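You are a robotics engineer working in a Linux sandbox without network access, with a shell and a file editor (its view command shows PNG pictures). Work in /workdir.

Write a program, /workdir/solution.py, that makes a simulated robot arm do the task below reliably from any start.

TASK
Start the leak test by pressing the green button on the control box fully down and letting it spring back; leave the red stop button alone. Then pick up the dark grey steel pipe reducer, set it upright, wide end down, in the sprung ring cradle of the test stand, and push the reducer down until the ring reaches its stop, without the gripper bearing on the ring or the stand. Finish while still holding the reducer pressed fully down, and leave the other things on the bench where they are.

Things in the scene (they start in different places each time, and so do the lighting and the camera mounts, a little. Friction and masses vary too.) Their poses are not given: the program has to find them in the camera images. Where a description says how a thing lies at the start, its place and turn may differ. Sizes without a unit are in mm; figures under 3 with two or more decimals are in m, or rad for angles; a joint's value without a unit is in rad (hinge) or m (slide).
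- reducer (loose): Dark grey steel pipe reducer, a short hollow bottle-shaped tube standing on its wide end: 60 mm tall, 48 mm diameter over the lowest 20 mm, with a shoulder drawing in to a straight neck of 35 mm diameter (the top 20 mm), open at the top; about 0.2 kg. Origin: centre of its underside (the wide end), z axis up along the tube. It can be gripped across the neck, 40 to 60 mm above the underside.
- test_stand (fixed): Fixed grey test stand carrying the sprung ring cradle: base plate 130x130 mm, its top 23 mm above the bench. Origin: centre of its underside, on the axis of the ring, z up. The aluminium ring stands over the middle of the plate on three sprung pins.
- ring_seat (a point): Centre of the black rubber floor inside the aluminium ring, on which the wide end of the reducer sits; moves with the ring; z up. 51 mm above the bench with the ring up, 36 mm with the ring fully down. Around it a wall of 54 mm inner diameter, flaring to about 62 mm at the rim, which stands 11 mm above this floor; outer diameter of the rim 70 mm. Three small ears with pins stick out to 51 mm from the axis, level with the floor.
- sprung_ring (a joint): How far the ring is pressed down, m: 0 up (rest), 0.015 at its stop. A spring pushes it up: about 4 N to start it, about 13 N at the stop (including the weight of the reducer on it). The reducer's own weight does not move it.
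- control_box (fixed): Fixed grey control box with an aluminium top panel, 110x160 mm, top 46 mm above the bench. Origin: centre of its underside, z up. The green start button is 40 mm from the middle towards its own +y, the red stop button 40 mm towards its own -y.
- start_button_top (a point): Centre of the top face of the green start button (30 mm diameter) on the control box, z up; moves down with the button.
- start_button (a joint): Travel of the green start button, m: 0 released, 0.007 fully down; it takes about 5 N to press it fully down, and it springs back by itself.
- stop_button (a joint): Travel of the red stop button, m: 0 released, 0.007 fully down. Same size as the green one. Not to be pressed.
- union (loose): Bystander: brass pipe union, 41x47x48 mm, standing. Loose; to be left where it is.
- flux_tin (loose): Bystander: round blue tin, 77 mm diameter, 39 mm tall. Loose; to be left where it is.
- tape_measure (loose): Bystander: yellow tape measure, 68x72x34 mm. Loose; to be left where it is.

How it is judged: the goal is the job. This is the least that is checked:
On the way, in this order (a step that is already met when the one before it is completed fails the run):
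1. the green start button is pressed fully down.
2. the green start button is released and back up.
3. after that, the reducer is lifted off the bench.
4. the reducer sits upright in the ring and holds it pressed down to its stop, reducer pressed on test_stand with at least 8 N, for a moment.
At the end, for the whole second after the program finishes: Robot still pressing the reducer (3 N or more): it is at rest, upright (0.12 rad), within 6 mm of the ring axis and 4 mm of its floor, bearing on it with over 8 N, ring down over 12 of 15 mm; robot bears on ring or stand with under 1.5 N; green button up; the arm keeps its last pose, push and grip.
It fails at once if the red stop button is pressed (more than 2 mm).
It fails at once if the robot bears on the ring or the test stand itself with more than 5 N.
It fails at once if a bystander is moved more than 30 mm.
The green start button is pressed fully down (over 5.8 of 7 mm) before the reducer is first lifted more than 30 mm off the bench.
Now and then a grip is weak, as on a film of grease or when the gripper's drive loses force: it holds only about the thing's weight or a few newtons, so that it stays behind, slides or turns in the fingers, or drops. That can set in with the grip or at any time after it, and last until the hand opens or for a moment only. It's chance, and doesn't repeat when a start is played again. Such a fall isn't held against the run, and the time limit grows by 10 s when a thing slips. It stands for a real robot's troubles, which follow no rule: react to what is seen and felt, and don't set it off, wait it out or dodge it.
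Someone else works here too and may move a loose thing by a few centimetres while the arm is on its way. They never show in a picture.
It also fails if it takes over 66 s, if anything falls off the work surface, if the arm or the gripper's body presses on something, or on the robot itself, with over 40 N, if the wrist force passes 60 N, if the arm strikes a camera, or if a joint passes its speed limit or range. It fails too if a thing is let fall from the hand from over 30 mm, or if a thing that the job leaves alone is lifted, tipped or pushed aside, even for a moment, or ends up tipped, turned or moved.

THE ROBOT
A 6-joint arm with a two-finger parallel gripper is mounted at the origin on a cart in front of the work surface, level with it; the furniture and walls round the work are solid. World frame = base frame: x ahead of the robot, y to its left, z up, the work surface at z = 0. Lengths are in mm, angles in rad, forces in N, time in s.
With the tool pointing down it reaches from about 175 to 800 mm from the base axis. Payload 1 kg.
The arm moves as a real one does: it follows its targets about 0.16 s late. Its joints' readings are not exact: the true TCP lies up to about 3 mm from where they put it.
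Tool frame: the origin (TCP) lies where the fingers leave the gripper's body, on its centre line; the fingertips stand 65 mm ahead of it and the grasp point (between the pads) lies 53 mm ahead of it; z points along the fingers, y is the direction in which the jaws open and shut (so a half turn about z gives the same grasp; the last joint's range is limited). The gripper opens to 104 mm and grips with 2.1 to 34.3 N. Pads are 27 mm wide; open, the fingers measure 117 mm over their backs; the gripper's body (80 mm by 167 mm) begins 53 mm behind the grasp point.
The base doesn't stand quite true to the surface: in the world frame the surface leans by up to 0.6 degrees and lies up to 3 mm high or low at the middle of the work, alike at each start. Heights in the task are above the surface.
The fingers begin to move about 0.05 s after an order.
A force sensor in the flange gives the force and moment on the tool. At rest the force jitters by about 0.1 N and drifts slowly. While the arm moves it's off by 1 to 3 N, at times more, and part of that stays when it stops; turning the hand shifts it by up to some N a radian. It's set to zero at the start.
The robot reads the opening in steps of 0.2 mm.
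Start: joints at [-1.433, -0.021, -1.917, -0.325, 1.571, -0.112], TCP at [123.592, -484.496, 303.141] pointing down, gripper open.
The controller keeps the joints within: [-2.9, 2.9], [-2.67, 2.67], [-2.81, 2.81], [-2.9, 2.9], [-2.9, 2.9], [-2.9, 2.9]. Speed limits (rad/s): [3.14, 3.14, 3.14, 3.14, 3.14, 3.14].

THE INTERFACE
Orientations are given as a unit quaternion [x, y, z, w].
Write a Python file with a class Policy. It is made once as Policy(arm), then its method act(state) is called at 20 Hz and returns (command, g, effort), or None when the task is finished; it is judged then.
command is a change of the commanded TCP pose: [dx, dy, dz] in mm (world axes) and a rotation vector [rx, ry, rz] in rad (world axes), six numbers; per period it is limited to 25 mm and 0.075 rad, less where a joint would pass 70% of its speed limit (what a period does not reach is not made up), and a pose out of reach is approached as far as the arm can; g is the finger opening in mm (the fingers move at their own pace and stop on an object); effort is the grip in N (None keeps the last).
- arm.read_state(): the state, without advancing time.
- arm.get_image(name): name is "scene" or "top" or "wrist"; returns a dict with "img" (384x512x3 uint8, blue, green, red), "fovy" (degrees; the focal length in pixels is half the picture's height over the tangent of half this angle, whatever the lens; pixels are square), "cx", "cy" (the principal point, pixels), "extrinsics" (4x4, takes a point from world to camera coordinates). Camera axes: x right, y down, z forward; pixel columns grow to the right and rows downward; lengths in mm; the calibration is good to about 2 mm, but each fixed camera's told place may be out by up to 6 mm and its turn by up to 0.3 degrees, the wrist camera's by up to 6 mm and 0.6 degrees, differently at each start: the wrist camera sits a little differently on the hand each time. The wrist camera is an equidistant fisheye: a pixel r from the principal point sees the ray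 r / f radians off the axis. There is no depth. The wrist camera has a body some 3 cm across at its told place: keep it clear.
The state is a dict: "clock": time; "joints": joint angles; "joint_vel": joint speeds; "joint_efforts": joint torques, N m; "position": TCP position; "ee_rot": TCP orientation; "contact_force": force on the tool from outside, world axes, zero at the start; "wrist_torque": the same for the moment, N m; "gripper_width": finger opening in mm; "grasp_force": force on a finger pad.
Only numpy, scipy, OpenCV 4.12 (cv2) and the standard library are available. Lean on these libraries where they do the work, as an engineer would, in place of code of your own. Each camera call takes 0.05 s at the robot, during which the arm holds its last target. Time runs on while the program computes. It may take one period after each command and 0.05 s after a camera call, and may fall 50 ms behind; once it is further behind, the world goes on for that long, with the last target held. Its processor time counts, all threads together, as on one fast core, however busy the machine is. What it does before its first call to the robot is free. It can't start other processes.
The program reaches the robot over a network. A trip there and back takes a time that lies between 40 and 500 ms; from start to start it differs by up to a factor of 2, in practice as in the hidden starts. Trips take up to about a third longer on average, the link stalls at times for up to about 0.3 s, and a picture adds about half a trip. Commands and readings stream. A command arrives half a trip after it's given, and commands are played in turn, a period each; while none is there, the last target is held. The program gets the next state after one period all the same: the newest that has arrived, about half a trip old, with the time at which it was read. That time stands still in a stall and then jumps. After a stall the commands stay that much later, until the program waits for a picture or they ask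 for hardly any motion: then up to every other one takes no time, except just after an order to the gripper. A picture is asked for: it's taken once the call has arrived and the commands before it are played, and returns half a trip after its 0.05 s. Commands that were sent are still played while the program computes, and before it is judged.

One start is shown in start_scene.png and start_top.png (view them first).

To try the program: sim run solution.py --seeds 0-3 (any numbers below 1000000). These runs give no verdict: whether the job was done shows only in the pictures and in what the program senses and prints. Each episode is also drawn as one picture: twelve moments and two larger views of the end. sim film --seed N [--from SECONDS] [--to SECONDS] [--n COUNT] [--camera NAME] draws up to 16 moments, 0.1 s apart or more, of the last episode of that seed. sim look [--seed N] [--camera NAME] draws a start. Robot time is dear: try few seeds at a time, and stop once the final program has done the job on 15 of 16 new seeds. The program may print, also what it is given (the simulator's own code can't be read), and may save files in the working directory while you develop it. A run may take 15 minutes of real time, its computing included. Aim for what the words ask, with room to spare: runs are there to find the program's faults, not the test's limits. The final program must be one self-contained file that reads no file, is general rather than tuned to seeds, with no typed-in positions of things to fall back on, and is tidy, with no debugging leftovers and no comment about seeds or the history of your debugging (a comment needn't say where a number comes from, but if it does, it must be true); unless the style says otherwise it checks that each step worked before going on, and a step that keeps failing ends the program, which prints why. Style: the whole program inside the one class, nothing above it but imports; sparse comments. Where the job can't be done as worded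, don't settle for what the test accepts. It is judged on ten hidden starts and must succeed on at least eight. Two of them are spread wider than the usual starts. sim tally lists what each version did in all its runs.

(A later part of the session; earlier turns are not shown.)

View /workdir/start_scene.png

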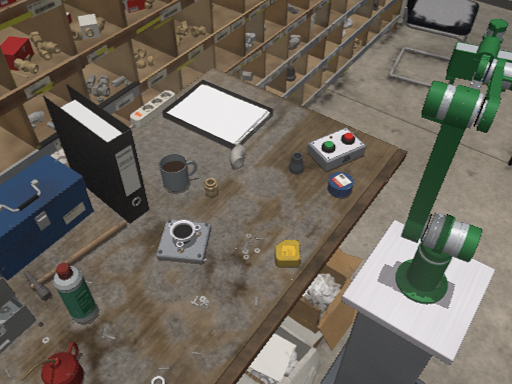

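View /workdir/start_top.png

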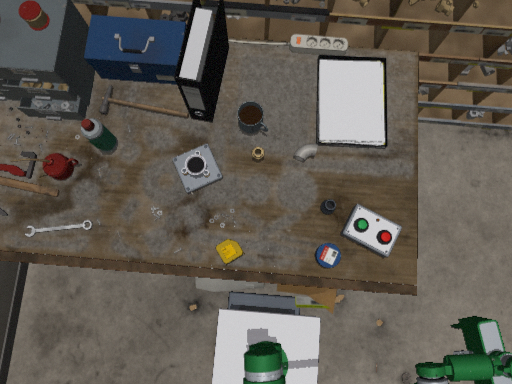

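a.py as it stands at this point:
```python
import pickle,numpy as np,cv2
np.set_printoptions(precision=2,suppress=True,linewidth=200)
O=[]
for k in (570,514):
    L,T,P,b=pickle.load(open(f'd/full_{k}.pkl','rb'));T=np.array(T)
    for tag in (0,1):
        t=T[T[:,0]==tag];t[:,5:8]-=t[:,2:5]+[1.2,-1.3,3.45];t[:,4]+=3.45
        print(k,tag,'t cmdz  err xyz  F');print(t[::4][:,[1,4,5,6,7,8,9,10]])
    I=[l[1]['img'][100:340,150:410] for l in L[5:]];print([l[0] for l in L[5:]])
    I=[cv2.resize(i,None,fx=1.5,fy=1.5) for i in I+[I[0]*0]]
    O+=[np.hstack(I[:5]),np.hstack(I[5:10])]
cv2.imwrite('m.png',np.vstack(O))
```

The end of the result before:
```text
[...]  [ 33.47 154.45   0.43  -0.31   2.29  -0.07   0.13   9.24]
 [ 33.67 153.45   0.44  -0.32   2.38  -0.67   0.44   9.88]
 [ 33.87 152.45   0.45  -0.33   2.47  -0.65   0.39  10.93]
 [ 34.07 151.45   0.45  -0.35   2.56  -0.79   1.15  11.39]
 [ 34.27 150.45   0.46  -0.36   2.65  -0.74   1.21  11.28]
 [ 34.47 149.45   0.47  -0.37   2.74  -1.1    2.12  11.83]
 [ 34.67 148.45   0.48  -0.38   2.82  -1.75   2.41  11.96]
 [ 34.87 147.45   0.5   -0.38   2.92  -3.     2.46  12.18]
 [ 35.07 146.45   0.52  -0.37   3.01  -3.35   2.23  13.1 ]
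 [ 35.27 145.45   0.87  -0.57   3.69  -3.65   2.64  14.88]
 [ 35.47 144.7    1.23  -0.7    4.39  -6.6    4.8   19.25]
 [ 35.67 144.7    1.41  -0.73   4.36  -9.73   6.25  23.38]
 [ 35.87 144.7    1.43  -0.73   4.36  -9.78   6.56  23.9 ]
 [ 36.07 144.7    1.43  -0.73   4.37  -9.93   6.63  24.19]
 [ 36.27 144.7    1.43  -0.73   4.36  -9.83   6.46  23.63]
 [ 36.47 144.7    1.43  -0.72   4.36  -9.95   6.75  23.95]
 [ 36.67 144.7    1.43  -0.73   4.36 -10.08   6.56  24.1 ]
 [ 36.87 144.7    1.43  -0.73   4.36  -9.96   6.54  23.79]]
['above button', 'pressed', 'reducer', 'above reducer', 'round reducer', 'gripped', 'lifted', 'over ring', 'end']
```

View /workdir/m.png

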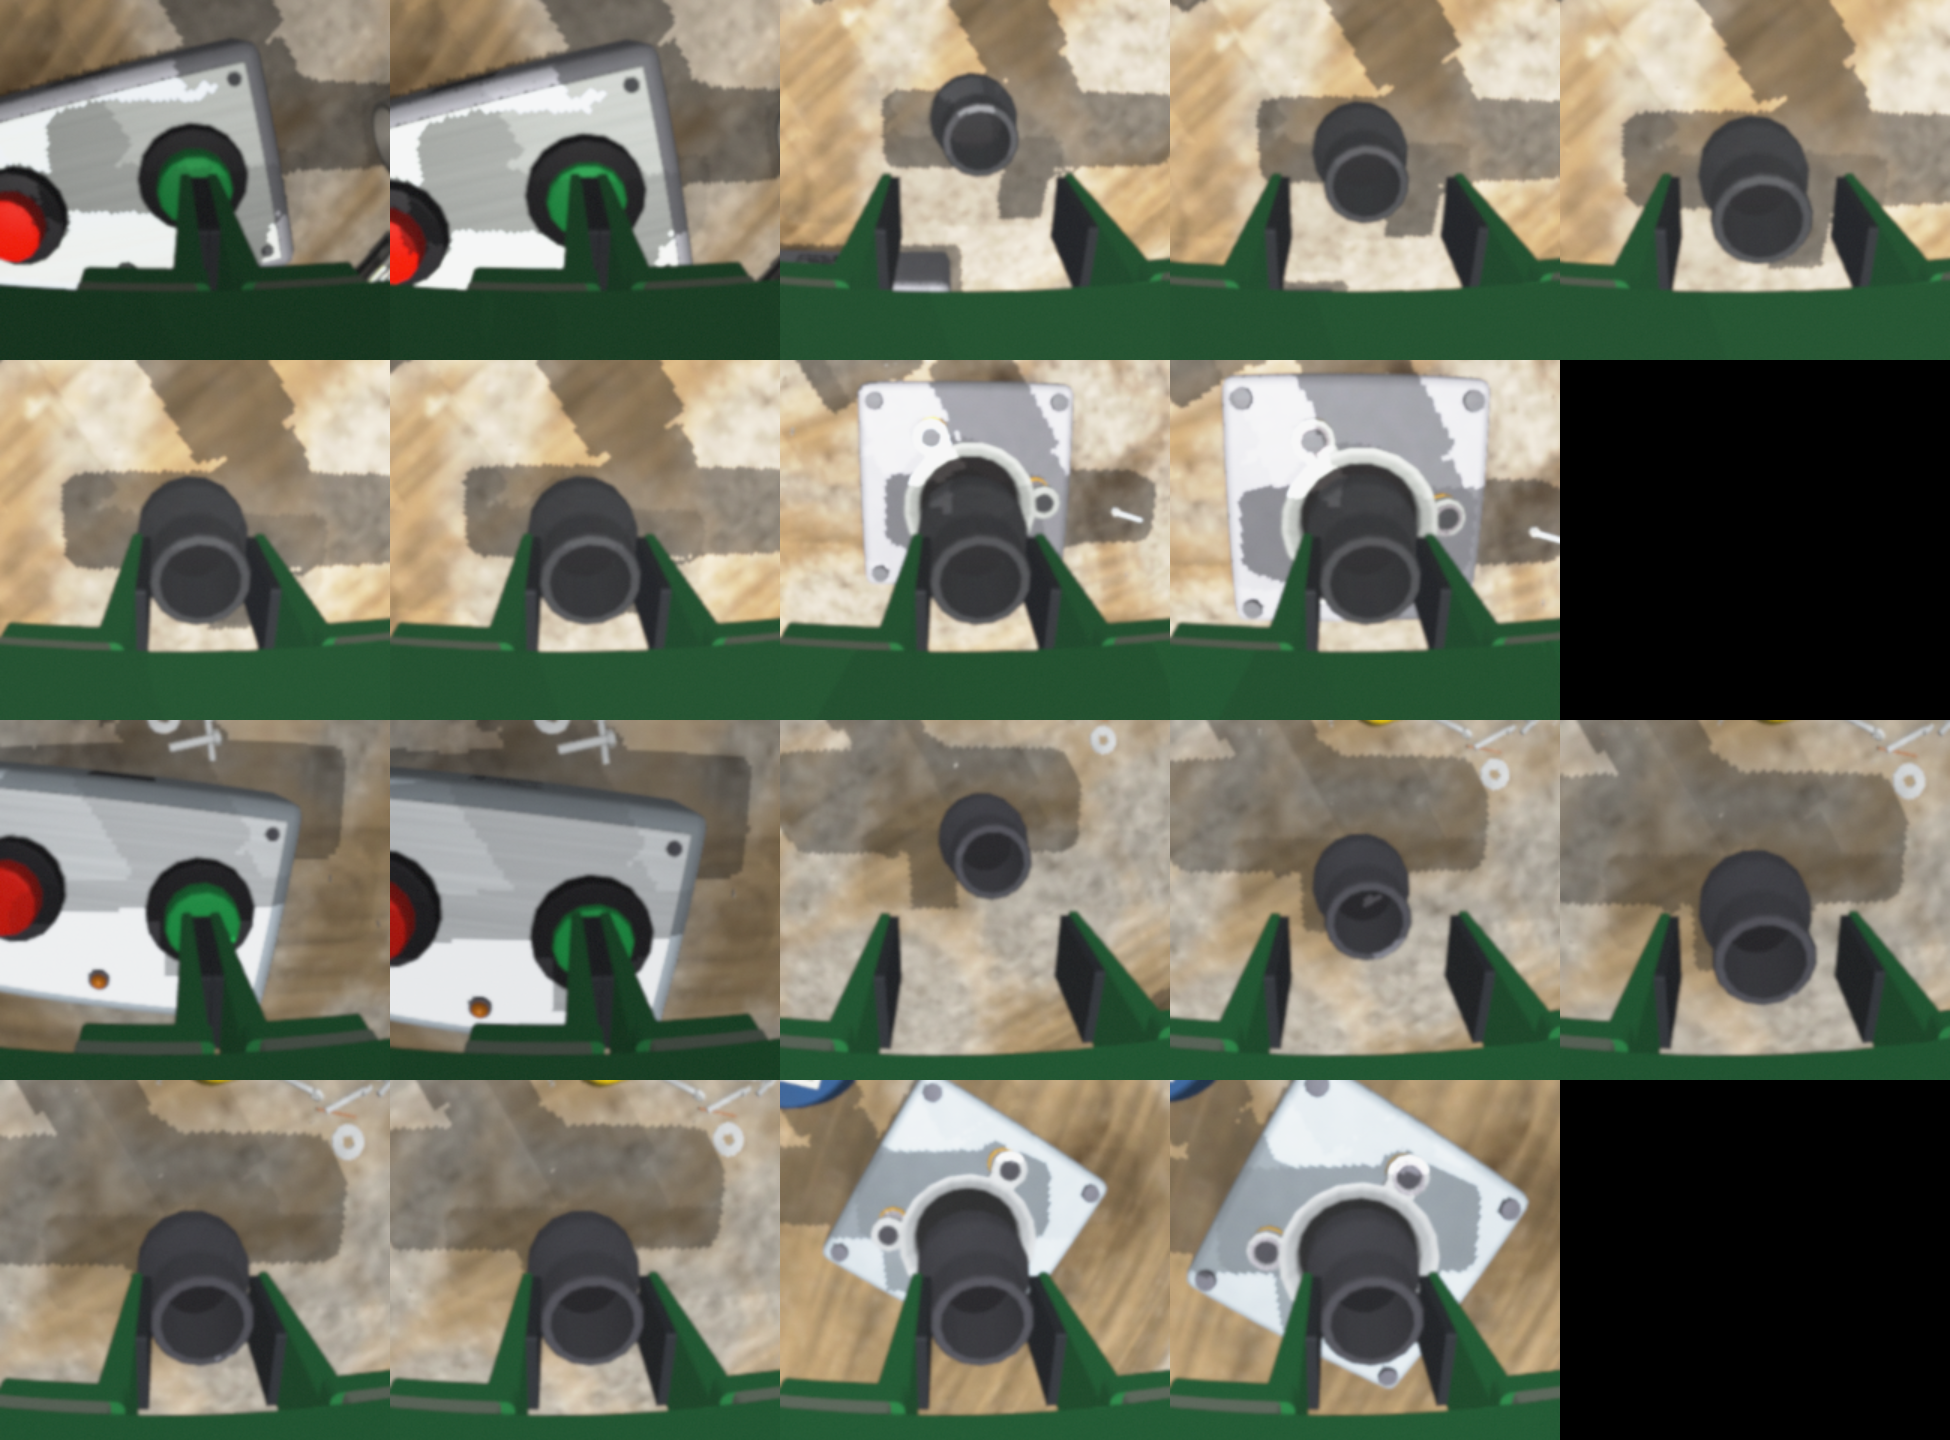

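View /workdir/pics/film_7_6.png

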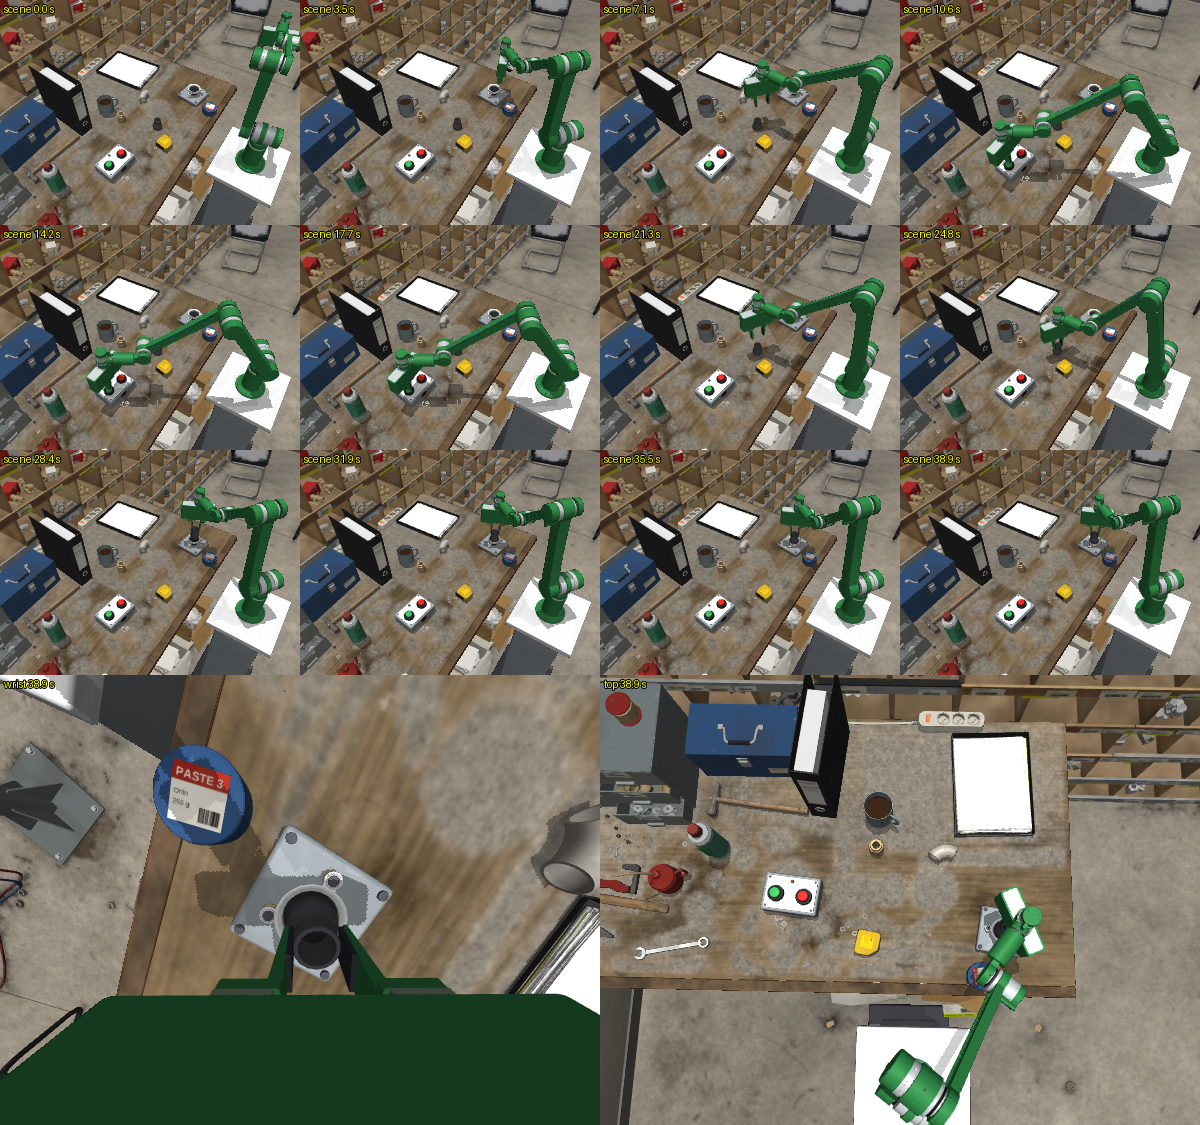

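```bash
cd /workdir; cat > solution.py <<'E'
import cv2
import numpy as np
from scipy.optimize import least_squares
from scipy.spatial.transform import Rotation


class Policy:
    """Press the start button, then seat the reducer in the ring and hold it down.

    Steps are generators that yield one command per period. A hand pose is the grasp point
    (x, y, z), the turn of the hand from the radial direction, and its lean towards the camera.
    """

    DT = 0.05
    GRASP, TIP = 53.0, 12.0  # TCP to grasp point, grasp point to fingertips
    OPEN, GRIP = 58.0, 34.0
    TURN = 2.5  # camera on the robot's side, away from tall things at the back of the bench
    TRAVEL = 145.0
    NECK = 55.0  # grasp point above the reducer's underside
    BUTTON_TOP, RING_UP, RING_DOWN = 69.0, 51.0, 36.0
    LYING_HEIGHT, LYING_DIP = 27.0, 0.16  # on its side the reducer rests on shoulder and mouth
    UP = (0.0, 0.0, 1.0)
    SHAPES = {  # (height, radius) along the axis
        "button": ((-7.0, 15.0), (0.0, 15.0)),
        "ring": ((0.0, 27.0),),
        "reducer": ((0.0, 24.0), (20.0, 24.0), (60.0, 17.5)),
    }
    CELL = 2.5

    class Failed(Exception):
        pass

    def __init__(self, arm):
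        cv2.setNumThreads(1)
        self.arm = arm
        self.opening = self.OPEN
        self.camera_shift = np.zeros(3)
        self.offset, self.offsets = np.zeros(3), []
        self.script = self.run()

    def act(self, state):
        self.state = state
        try:
            return next(self.script), self.opening, self.GRIP
        except StopIteration:
            print("Done: the reducer is held down on the stop.")
        except self.Failed as why:
            print("Stopped:", why)
        return None

    # The job

    def run(self):
        yield from self.start()
        yield from self.locate_fixtures()
        yield from self.press_button()
        for _ in range(8):
            base, axis = yield from self.locate_reducer()
            if axis[2] < 0.5:
                yield from self.stand_up(base, axis)
            elif (yield from self.grip(base)):
                in_ring = base[2] > 0
                if in_ring or ((yield from self.lift(base)) and (yield from self.carry())):
                    if (yield from self.press_reducer()):
                        return
            yield from self.withdraw()
        raise self.Failed("the reducer could not be seated and held down")

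    def start(self):
        tcp, rot = np.array(self.state["position"]), Rotation.from_quat(self.state["ee_rot"])
        x_axis = rot.apply([1, 0, 0])
        turn = self.wrap(self.heading(x_axis) - self.heading(tcp))
        self.pose = np.r_[tcp - [0, 0, self.GRASP], turn, 0.0]
        self.sent = self.tool(self.pose)
        for _ in range(3):
            began = self.state["clock"]
            top, scene = self.shoot("top"), self.shoot("scene")
            yield from self.wait(self.DT)
            self.lag = np.clip((self.state["clock"] - began) / 2, 0.2, 0.7)
            self.buttons = self.find_buttons(top) or self.find_buttons(scene)
            self.ring = self.find_ring(top) if self.buttons else None
            if self.ring is not None:
                self.bench = top
                self.leads = self.find_reducer(top, scene, lying=False)
                return
        raise self.Failed("the control box or the test stand is not in sight")

    def locate_fixtures(self):
        """Two views of the nearer fixture, the hand turned between them, calibrate the wrist camera."""
        rough = {"button": self.buttons[0], "ring": self.ring}
        near, far = sorted(rough, key=lambda name: np.linalg.norm(rough[name][:2] - self.pose[:2]))
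        first, axes_1, _ = yield from self.measure(near, rough[near], self.TURN - 1.6)
        second, axes_2, view = yield from self.measure(near, first, self.TURN)
        error = axes_2 @ np.linalg.solve((axes_1 - axes_2)[:2], (first - second)[:2])
        if np.linalg.norm(error) > 15:
            raise self.Failed("the wrist camera's views disagree")
        self.camera_shift = view["extrinsics"][:3, :3] @ error
        found = {near: second - error}
        found[far], _, _ = yield from self.measure(far, rough[far], self.TURN)
        self.buttons[0], self.ring = found["button"], found["ring"]

    def measure(self, name, guess, turn):
        for _ in range(3):
            view = yield from self.look(guess, turn)
            point, _ = self.search(view, name, guess, 40)
            point, share = self.refine(view, name, point)
            if share > 0.7:
                return point, self.tool(self.pose)[1].as_matrix()[:, :2], view
            guess = (guess + point) / 2
        raise self.Failed(f"the wrist camera does not find the {name}")

    def press_button(self):
        for _ in range(3):
            x, y, top = self.buttons[0]
            self.opening = 0.0
            yield from self.move(x, y, top + 60, self.TURN)
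            yield from self.move(z=top + self.TIP + 11)
            zero = yield from self.steady_force()
            bottomed = yield from self.push(zero, 10.0, 1.1, top + self.TIP - 18)
            yield from self.wait(0.3)
            yield from self.move(z=self.pose[2] + 4.5)
            halfway = yield from self.steady_force()
            yield from self.move(z=top + self.TIP + 11)
            clear = yield from self.steady_force()
            yield from self.move(z=self.TRAVEL)
            self.opening = self.OPEN
            if bottomed and halfway[2] - clear[2] > 0.8:  # the button followed the fingers back up
                return
            print("The button did not bottom out and spring back.")
            self.buttons[0], _, _ = yield from self.measure("button", self.buttons[0], self.TURN)
        raise self.Failed("the start button could not be pressed")

    def locate_reducer(self):
        """Follow the leads with the wrist camera; returns the reducer's base point and axis."""
        for survey in range(3):
            if survey:
                yield from self.move(z=self.TRAVEL)
                yield from self.move(200.0, -420.0, self.TRAVEL + 30, 1.5)
                yield from self.settle()
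                self.leads = self.find_reducer(self.shoot("top"), self.shoot("scene"), lying=True)
            for lead in self.leads[:2]:
                for _ in range(4):
                    at_ring = self.apart(lead, self.ring) < 40
                    view = yield from self.look(self.ring if at_ring else np.r_[lead[:2], 30.0], self.TURN)
                    if at_ring and self.ring_is_filled(view):
                        return self.ring, self.UP
                    found = self.identify(view, lead)
                    if found is None:
                        break
                    base, axis = found
                    centre = base + 30 * np.array(axis)
                    if self.apart(centre, lead) < (25 if axis[2] > 0.5 else 4):
                        self.leads = [centre]
                        return base, axis
                    lead = centre
        raise self.Failed("the reducer is not to be found where it can be gripped")

    def grip(self, base):
        yield from self.move(base[0], base[1], base[2] + 72 + self.TIP, self.TURN)
        zero = yield from self.steady_force()
        if base[2] == 0:
            now, share = self.sight_reducer(base, 45)
            if share < 0.5 or self.apart(now, base) > 4:
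                print("The reducer is no longer under the hand.")
                self.leads = [now if share >= 0.5 else base]
                return False
        self.leads = [base]
        if (yield from self.move(z=base[2] + self.NECK, speed=22, until=lambda: self.force()[2] - zero[2] > 6)):
            print("The fingers met something on the way down.")
            return False
        yield from self.close()
        if not self.holding():
            print("The grip on the neck is not sound.")
        return self.holding()

    def lift(self, base):
        """Lift a little, and see that the reducer keeps its place in the hand."""
        before, _ = self.sight_reducer(base, 12)
        yield from self.move(z=self.NECK + 15)
        yield from self.settle()
        after, share = self.sight_reducer(before + [0, 0, 15], 12)
        if self.holding() and share > 0.4 and self.apart(before, after) < 2 and self.apart(before, base) < 6:
            return True
        print("The reducer did not come up true.")
        zero = self.force()
        yield from self.move(z=self.NECK + 1, speed=15, until=lambda: self.force()[2] - zero[2] > 4)
        return False

    def carry(self):
        dropped = lambda: self.state["gripper_width"] < 25
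        for goal in ((None, None, self.TRAVEL), (*self.ring[:2], None), (None, None, self.RING_UP + self.NECK + 17)):
            if (yield from self.move(*goal, until=dropped)):
                print("The reducer fell from the hand.")
                self.leads = [self.grasp_point()]
                return False
        return True

    def press_reducer(self):
        self.leads = [self.ring]
        stop = self.RING_DOWN + self.NECK
        zero = yield from self.steady_force()
        if (yield from self.push(zero, 18.0, 0.6, stop - 13)):
            for _ in range(16):
                yield self.comply(zero, 19.0, 0.25)
            load = (yield from self.steady_force())[2] - zero[2]
            here = self.grasp_point()
            if self.holding() and load > 16 and abs(here[2] - stop) < 7.5 and self.apart(here, self.ring) < 5:
                return True
        print("The reducer is not held square on the stop.")
        yield from self.move(z=self.pose[2] + 20, speed=10, until=lambda: self.force()[2] - zero[2] < 5)
        return False

    def stand_up(self, base, axis):
        """Take the fallen reducer by the neck with a leaning hand, and set it on end at a clear spot."""
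        print("The reducer lies on its side.")
        neck = base + 52 * np.array(axis)
        turn, side = self.wrap(self.heading(axis) - self.heading(neck)), 1.0
        if abs(turn) > np.pi / 2:
            turn, side = self.wrap(turn + np.pi), -1.0
        yield from self.move(neck[0], neck[1], 120.0, turn, 0.0)
        yield from self.move(lean=0.7 * side)
        yield from self.move(z=58.0)
        zero = yield from self.steady_force()
        if (yield from self.move(z=25.0, speed=18, until=lambda: self.force()[2] - zero[2] > 5)):
            return
        yield from self.close()
        if not self.holding(42):
            return
        spot, away = self.clear_spot()
        dropped = lambda: self.state["gripper_width"] < 25
        for goal in ((None, None, self.TRAVEL), (*spot, None, -side * away * np.pi / 2, -0.97 * side), (None, None, 70.0)):
            if (yield from self.move(*goal, until=dropped)):
                self.leads = [self.grasp_point()]
                return
        self.leads = [spot]
        zero = yield from self.steady_force()
        yield from self.push(zero, 4.0, 2.5, 38.0)

    def withdraw(self):
        yield from self.settle()
        self.opening = self.OPEN
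        yield from self.wait(self.lag + 0.3)
        yield from self.move(z=max(self.TRAVEL, self.pose[2]))
        yield from self.move(lean=0.0)

    # Motion and touch

    @staticmethod
    def wrap(angle):
        return (angle + np.pi) % (2 * np.pi) - np.pi

    @staticmethod
    def heading(vector):
        return np.arctan2(vector[1], vector[0])

    @staticmethod
    def apart(a, b):
        return np.hypot(a[0] - b[0], a[1] - b[1])

    def force(self):
        return np.array(self.state["contact_force"])

    def grasp_point(self):
        return self.state["position"] + Rotation.from_quat(self.state["ee_rot"]).apply([0, 0, self.GRASP])

    def holding(self, widest=37.5):
        return 32 < self.state["gripper_width"] < widest and self.state["grasp_force"] > 0.6 * self.GRIP

    def tool(self, pose):
        rot = Rotation.from_euler("xyz", [np.pi, pose[4], self.heading(pose) + pose[3]])
        return pose[:3] - rot.apply([0, 0, self.GRASP]) - self.offset, rot

    def step(self, pose):
        (old_tcp, old_rot), (tcp, rot) = self.sent, self.tool(pose)
        self.pose, self.sent = pose, (tcp, rot)
        return np.r_[tcp - old_tcp, (rot * old_rot.inv()).as_rotvec()]

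    def wait(self, seconds):
        for _ in range(round(seconds / self.DT)):
            yield np.zeros(6)

    def move(self, x=None, y=None, z=None, turn=None, lean=None, speed=380.0, until=None):
        """Straight move with ramps; returns True if `until` cut it short."""
        start = self.pose
        span = np.array([0.0 if goal is None else goal - now for goal, now in zip((x, y, z, turn, lean), start)])
        path = start + np.linspace(0, 1, 21)[:, None] * span
        azimuth = 20 * np.diff(self.heading(path.T))
        angle = max(np.hypot(azimuth + span[3], 1.5 * span[4]).max(), abs(azimuth).max(), abs(span[3]))
        length = np.linalg.norm(span[:3])
        count = int(np.ceil(max(1.3 * length / speed, np.sqrt(length / 250), angle, self.DT) / self.DT))
        ticks = np.arange(count) + 0.5
        pace = np.minimum(np.minimum(ticks, ticks[::-1]), 0.23 * count)
        for share in np.cumsum(pace) / pace.sum():
            if until and until():
                return True
            yield self.step(start + share * span)
        return False

    def settle(self):
        arrival = self.state["clock"] + self.lag + 0.1
        for _ in range(40):
            yield np.zeros(6)
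            if self.state["clock"] > arrival and np.abs(self.state["joint_vel"]).max() < 0.02:
                return

    def steady_force(self):
        yield from self.settle()
        samples = []
        for _ in range(3):
            yield np.zeros(6)
            samples.append(self.force())
        return np.mean(samples, axis=0)

    def close(self):
        self.opening = 0.0
        yield from self.wait(self.lag + 0.2)
        for _ in range(15):
            if self.state["grasp_force"] > 0.9 * self.GRIP:
                break
            yield np.zeros(6)
        yield from self.wait(0.1)

    def comply(self, zero, load, gain):
        """One period of force control: seek the downward load and give way sideways."""
        force = self.force() - zero
        sideways = 0.2 * (force[:2] - np.clip(force[:2], -2.5, 2.5))
        return self.step(self.pose + self.DT * np.r_[sideways, gain * (force[2] - load), 0, 0])

    def push(self, zero, load, gain, lowest):
        """Push down until the load is borne; returns False if the hand gets too low first."""
        seen = None
        for _ in range(200):
            if self.force()[2] - zero[2] > load:
                return True
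            if self.pose[2] < lowest:
                break
            fresh, seen = self.state["clock"] != seen, self.state["clock"]
            yield self.comply(zero, load + 1, gain) if fresh else np.zeros(6)
        return False

    def look(self, point, turn):
        """Wrist picture, always from the same place relative to the point."""
        yaw = self.heading(point) + turn
        yield from self.move(point[0] - 25 * np.cos(yaw), point[1] - 25 * np.sin(yaw), point[2] + 85, turn)
        yield from self.settle()
        self.offsets.append(self.state["position"] - self.sent[0])  # the arm sags at the start
        self.offset = np.median(self.offsets[-5:], axis=0)
        return self.shoot("wrist")

    # Camera geometry

    def shoot(self, name):
        view = dict(self.arm.get_image(name), fisheye=name == "wrist", slopes={})
        view["f"] = view["img"].shape[0] / 2 / np.tan(np.radians(view["fovy"]) / 2)
        view["extrinsics"] = np.array(view["extrinsics"], float)
        if view["fisheye"]:
            view["extrinsics"][:3, 3] += self.camera_shift
        return view

    @staticmethod
    def project(view, points):
        c = points @ view["extrinsics"][:3, :3].T + view["extrinsics"][:3, 3]
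        r = np.hypot(c[..., 0], c[..., 1]) + 1e-9
        scale = np.arctan2(r, c[..., 2]) / r if view["fisheye"] else 1 / c[..., 2]
        return c[..., :2] * (view["f"] * scale)[..., None] + [view["cx"], view["cy"]]

    @staticmethod
    def on_plane(view, pixel, z):
        xy = (pixel - [view["cx"], view["cy"]]) / view["f"]
        r = np.linalg.norm(xy) + 1e-9
        pose = np.linalg.inv(view["extrinsics"])
        ray = pose[:3, :3] @ np.r_[xy, r / np.tan(r) if view["fisheye"] else 1]
        return np.r_[pose[:2, 3] + ray[:2] * (z - pose[2, 3]) / ray[2], z]

    def plan_view(self, view, z):
        """The picture resampled on a level plane ahead of the robot, and the plane's points."""
        xs, ys = np.arange(180, 830, self.CELL), np.arange(-650, 650, self.CELL)
        grid = np.stack(np.broadcast_arrays(xs[:, None], ys[None, :], z), axis=-1)
        pixels = self.project(view, grid).astype(np.float32)
        image = cv2.remap(view["img"], pixels, None, cv2.INTER_LINEAR, borderMode=cv2.BORDER_REPLICATE)
        return image.astype(np.float32), grid

    # Rough places, from the fixed cameras

    def find_buttons(self, view):
        """A green and a red disc 80 mm apart on a bright panel."""
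        image, grid = self.plan_view(view, self.BUTTON_TOP)
        b, g, r = cv2.split(image)

        def discs(mask):
            _, _, stats, centres = cv2.connectedComponentsWithStats(mask.astype(np.uint8))
            return centres[(stats[:, 4] > 45) & (stats[:, 4] < 280), ::-1]

        pairs = [(green, red)
                 for green in discs((g > 1.35 * r) & (g > 1.2 * b) & (g > 45))
                 for red in discs((r > 1.9 * g) & (r > 1.9 * b) & (r > 60))
                 if abs(self.CELL * self.apart(green, red) - 80) < 10]
        if not pairs:
            return None
        best = max(pairs, key=lambda pair: image[tuple(np.mean(pair, axis=0).round().astype(int))].min())
        return [grid[0, 0] + np.r_[self.CELL * cell, 0] for cell in best]

    def find_ring(self, view):
        """A black disc inside a bright rim."""
        image, grid = self.plan_view(view, self.RING_UP)
        radius = self.CELL * np.hypot(*np.mgrid[-17:18, -17:18])
        template = np.interp(radius, [24, 29, 35, 39], [0, 1, 1, 0.7]).astype(np.float32)
        score = cv2.matchTemplate(np.log(image.max(axis=2) + 20), template, cv2.TM_CCOEFF_NORMED)
        grid = grid[17:-17, 17:-17]
        for button in self.buttons:
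            score[self.apart(grid.T, button).T < 70] = 0
        _, peak, _, (col, row) = cv2.minMaxLoc(score)
        return grid[row, col] if peak > 0.7 else None

    def find_reducer(self, top, scene, lying):
        """Dark spots, ranked by how well the reducer's outline fits them in both cameras."""
        image, grid = self.plan_view(top, 30.0)
        tone = np.log(image[..., 2] + 10)
        dark = cv2.GaussianBlur(tone, (0, 0), 12) - cv2.GaussianBlur(tone, (0, 0), 4)
        peaks = (dark == cv2.dilate(dark, np.ones((11, 11)))) & (dark > 0.12)
        spots = [spot for spot in grid[peaks][np.argsort(-dark[peaks])]
                 if 230 < np.hypot(*spot[:2]) < 770 and self.off_fixtures(spot)]
        ranked = []
        for spot in spots[:10]:
            fits = []
            for base, axis in self.postures(spot, 12 if lying else 0):
                base, score = self.search(top, "reducer", base, 15, axis)
                score += self.search(scene, "reducer", base, 22, axis)[1]
                fits.append((score, base + 30 * np.array(axis)))
            ranked.append(max(fits, key=lambda fit: fit[0]))
        return [centre for _, centre in sorted(ranked, key=lambda fit: -fit[0])]

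    def off_fixtures(self, point):
        return all(self.apart(point, fixture) > 55 for fixture in (*self.buttons, self.ring))

    def clear_spot(self):
        """The roomiest place between box and stand, and its roomier side (+1 left, -1 right)."""
        image, grid = self.plan_view(self.bench, 0.0)
        edges = cv2.Canny(cv2.GaussianBlur(image, (0, 0), 1.5).astype(np.uint8), 60, 110)
        room = cv2.distanceTransform(255 - edges, cv2.DIST_L2, 5)
        between = np.minimum(room, 90 / self.CELL) - self.apart(grid.T, (self.ring + self.buttons[0]) / 2).T / 40
        between[(abs(grid[..., 0] - 500) > 110) | (np.hypot(grid[..., 0], grid[..., 1]) > 650)] = -np.inf
        spot = grid[np.unravel_index(between.argmax(), between.shape)][:2]
        left = 100 * np.array([-spot[1], spot[0]]) / np.linalg.norm(spot)
        gap = lambda side: min(self.apart(spot + side * left, fixture) for fixture in (*self.buttons, self.ring))
        return spot, max((1.0, -1.0), key=gap)

    # Outline fitting

    def postures(self, centre, headings):
        """Base point and axis of the reducer standing, then lying in each of several directions."""
        yield np.r_[centre[:2], 0.0], self.UP
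        for angle in np.linspace(0, 2 * np.pi, headings, endpoint=False):
            yield self.lying(centre, angle)

    def lying(self, centre, angle):
        axis = Rotation.from_euler("yz", [self.LYING_DIP, angle]).apply([1, 0, 0])
        return np.r_[centre[:2] - 30 * axis[:2], self.LYING_HEIGHT], axis

    def identify(self, view, lead):
        """The reducer's base point and axis near the lead, or None."""
        base, _ = self.search(view, "reducer", np.r_[lead[:2], 0.0], 65)
        base, share = self.refine(view, "reducer", base)
        fits = [(share, base, self.UP)]
        if share < 0.85:
            rough = [(*self.search(view, "reducer", base, 90, axis), axis) for base, axis in self.postures(lead, 24)]
            base, _, axis = max(rough[1:], key=lambda fit: fit[1])
            centre, angle = base + 30 * axis, self.heading(axis)
            turned = []
            for nudge in np.linspace(-0.2, 0.2, 9):
                base, axis = self.lying(centre, angle + nudge)
                base, share = self.refine(view, "reducer", base, axis)
                turned.append((share, base, axis))
            shares = np.array([fit[0] for fit in turned])
            fits.append(turned[round(np.flatnonzero(shares > shares.max() - 0.04).mean())])
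        share, base, axis = max(fits, key=lambda fit: fit[0])
        return (base, axis) if share > 0.6 and self.off_fixtures(base + 30 * np.array(axis)) else None

    def ring_is_filled(self, view):
        return self.refine(view, "ring", self.ring)[1] < 0.85

    def sight_reducer(self, guess, reach):
        view = self.shoot("wrist")
        return self.refine(view, "reducer", self.search(view, "reducer", guess, reach)[0])

    @staticmethod
    def slopes(view, name):
        """Image gradient of a tone that rises from the named thing to its surroundings."""
        if name not in view["slopes"]:
            b, g, r = cv2.split(cv2.GaussianBlur(view["img"].astype(np.float32), (0, 0), 0.8))
            tone = 2 * (r + b - 2 * g) / (g + 30) if name == "button" else np.log(np.maximum(1.5 * r - 0.5 * b, 0) + 15)
            slope = np.dstack([cv2.Sobel(tone, cv2.CV_32F, dx, 1 - dx, scale=1 / 8) for dx in (1, 0)])
            direction = slope / (np.linalg.norm(slope, axis=2, keepdims=True) + 0.03)
            view["slopes"][name] = slope, cv2.GaussianBlur(direction, (0, 0), 1.0)
        return view["slopes"][name]

    def outline(self, view, name, origin, axis):
        """Points on the silhouette, relative to the origin, and their outward normals in the picture."""
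        angles = np.linspace(0, 2 * np.pi, 40, endpoint=False)
        rims = np.vstack([np.c_[r * np.cos(angles), r * np.sin(angles), np.full(40, z)] for z, r in self.SHAPES[name]])
        rims = Rotation.from_euler("yz", [np.arccos(axis[2]), self.heading(axis)]).apply(rims)
        pixels = self.project(view, origin + rims).astype(np.float32)
        hull = cv2.convexHull(pixels, returnPoints=False)[:, 0]
        hull = np.r_[hull, hull[0]]
        along = np.r_[0, np.cumsum(np.linalg.norm(np.diff(pixels[hull], axis=0), axis=1))]
        stations = np.linspace(0, along[-1], 64, endpoint=False)
        points = np.stack([np.interp(stations, along, column) for column in rims[hull].T], axis=1)
        pixels = self.project(view, origin + points)
        tangents = np.roll(pixels, -1, axis=0) - np.roll(pixels, 1, axis=0)
        return points, tangents[:, ::-1] * [1, -1] / np.linalg.norm(tangents, axis=1, keepdims=True)

    def search(self, view, name, guess, reach, axis=UP):
        """Slide the silhouette over the picture; returns the best origin and its score."""
        points, normals = self.outline(view, name, guess, axis)
        pixels = self.project(view, guess + points).round().astype(int)
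        corner, middle = pixels.min(axis=0), guess + points.mean(axis=0)
        template = np.zeros((*(np.ptp(pixels, axis=0)[::-1] + 1), 2), np.float32)
        np.add.at(template, tuple((pixels - corner).T[::-1]), normals / len(normals))
        centre = self.project(view, middle)
        n = int(np.linalg.norm(self.project(view, middle + reach * np.eye(3)[:2]) - centre, axis=1).max())
        crop = np.c_[np.eye(2), n - corner]
        size = (template.shape[1] + 2 * n, template.shape[0] + 2 * n)
        window = cv2.warpAffine(self.slopes(view, name)[1], crop, size, flags=cv2.INTER_NEAREST)
        _, score, _, best = cv2.minMaxLoc(cv2.matchTemplate(window, template, cv2.TM_CCORR))
        return guess + self.on_plane(view, centre + best - n, middle[2]) - middle, score

    def refine(self, view, name, origin, axis=UP):
        """Fit place and scale of the silhouette to the edges; returns the origin and the share that fits."""
        fit = np.r_[origin[:2], 1.0]
        for span in (5.0, 3.0, 2.5):
            points, normals = self.outline(view, name, np.r_[fit[:2], origin[2]], axis)
            middle = points.mean(axis=0)
            model = lambda p: self.project(view, np.r_[p[:2], origin[2]] + middle + p[2] * (points - middle))
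            probes = model(fit)[:, None] + np.arange(-span, span + 0.1, 0.25)[:, None] * normals[:, None]
            slope = cv2.remap(self.slopes(view, name)[0], probes.astype(np.float32), None, cv2.INTER_LINEAR)
            rise = (slope * normals[:, None]).sum(axis=2)
            edge, strong = probes[np.arange(len(probes)), rise.argmax(axis=1)], rise.max(axis=1) > 0.02
            miss = lambda p: ((model(p) - edge) * normals).sum(axis=1)
            fit = least_squares(lambda p: np.r_[miss(p) * strong, 20 * (p[2] - 1)], fit,
                                loss="cauchy", f_scale=0.6, x_scale=[1, 1, 0.04], ftol=1e-3).x
        share = np.mean(strong & (abs(miss(fit)) < 1.3))
        return np.r_[fit[:2], origin[2]], share if abs(fit[2] - 1) < 0.16 else 0.0
E
cat > a.py <<'E'
import pickle,numpy as np,cv2,glob,re,time
from solution import Policy
np.set_printoptions(precision=1,suppress=True)
class A:
    def get_image(s,n):return D[n]
sets=[pickle.load(open(f,'rb')) for f in glob.glob('d/start*')]
for f in glob.glob('d/views*')+glob.glob('d/full*'):
    L=pickle.load(open(f,'rb'));L=L[0] if 'full' in f else L
    sets.append({'top':L[0][1],'scene':L[1][1]})
for D in sets:
    P=Policy(A());t0=time.time();t,s=P.shoot('top'),P.shoot('scene')
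    P.buttons=P.find_buttons(t);P.ring=P.find_ring(t);P.bench=t
    print(P.buttons,P.ring,P.find_reducer(t,s,False)[:2],round(time.time()-t0,2),P.clear_spot())
F=sorted(glob.glob('pics/look_*.png'),key=lambda s:int(re.findall(r'\d+',s)[0]))[-30:];I=[]
for f in F:
    D={'top':dict(sets[0]['top'],img=cv2.imread(f))};P=Policy(A());t=P.shoot('top')
    P.buttons=P.find_buttons(t);P.ring=P.find_ring(t);P.bench=t;r=P.find_reducer(t,t,False)
    im=t['img'].copy();sp,side=P.clear_spot()
    for p,c in((P.buttons[0],(0,255,0)),(P.ring,(255,255,0)),(r[0],(0,0,255)),(np.r_[sp,0],(255,0,255))):cv2.circle(im,tuple(P.project(t,p).round().astype(int).tolist()),12,c,1)
    I.append(im[60:270,90:430])
cv2.imwrite('m.png',np.vstack([np.hstack(I[i:i+5]) for i in range(0,30,5)]))
for k in (570,514):
    L,T,Q,b=pickle.load(open(f'd/full_{k}.pkl','rb'))
    for l in L[7:12]:
        D={'wrist':l[1]};v=P.shoot('wrist');g=np.r_[l[2]['position'][:2],15*(l[0]=='lifted')]
        print(l[0],P.sight_reducer(g,40))
E
python3 a.py
```

View /workdir/m.png

```text
[array([581.1, 312.2,  69. ]), array([590.1, 233.2,  69. ])] [ 520.  -282.5   51. ] [array([561.7, 129.2,  30. ]), array([674.3, 272.9,  30. ])] 0.27 (array([550.,  15.]), -1.0)
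[array([570. , 381.2,  69. ]), array([524.9, 315.6,  69. ])] [ 415.  -247.5   51. ] [array([566.6, -14.9,  30. ]), array([ 168.2, -611. ,   30. ])] 0.19 (array([472.5,  50. ]), -1.0)
[array([ 556.8, -207. ,   69. ]), array([ 520.1, -277.7,   69. ])] [555. 365.  51.] [array([474.3, 137.5,  30. ]), array([ 509.9, -173.2,   30. ])] 0.16 (array([547.5,  45. ]), 1.0)
[array([ 542.2, -220.8,   69. ]), array([ 537.8, -300.9,   69. ])] [562.5 202.5  51. ] [array([494.8, -66.8,  30. ]), array([ 352.7, -148. ,   30. ])] 0.19 (array([572.5,  20. ]), -1.0)
[array([623.4, 231.6,  69. ]), array([580.5, 165.4,  69. ])] [ 562.5 -347.5   51. ] [array([609.1,  47.3,  30. ]), array([ 332.5, -127.6,   30. ])] 0.19 (array([560. , -57.5]), -1.0)
[array([514.6, 393.8,  69. ]), array([505.2, 314.9,  69. ])] [ 427.5 -250.    51. ] [array([471.5,  58.4,  30. ]), array([731.2, 113.3,  30. ])] 0.19 (array([535. , 157.5]), -1.0)
[array([ 569.5, -147.6,   69. ]), array([ 520.9, -210.6,   69. ])] [460. 185.  51.] [array([497.4, -21.1,  30. ]), array([352.9, -89.8,  30. ])] 0.2 (array([405.,  45.]), -1.0)
reducer (array([498.1, -20.6,   0. ]), np.float64(0.96875))
above reducer (array([498. , -20.3,   0. ]), np.float64(1.0))
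round reducer (array([498. , -20.3,   0. ]), np.float64(0.90625))
gripped (array([497.6, -20.5,   0. ]), np.float64(0.6875))
lifted (array([496.6, -20.6,  15. ]), np.float64(0.6875))
reducer (array([478.5,  59.6,   0. ]), np.float64(1.0))
above reducer (array([478.9,  59.4,   0. ]), np.float64(0.890625))
round reducer (array([479.3,  59.6,   0. ]), np.float64(0.875))
gripped (array([478.9,  59.1,   0. ]), np.float64(0.6875))
lifted (array([477.9,  58.5,  15. ]), np.float64(0.6875))
```

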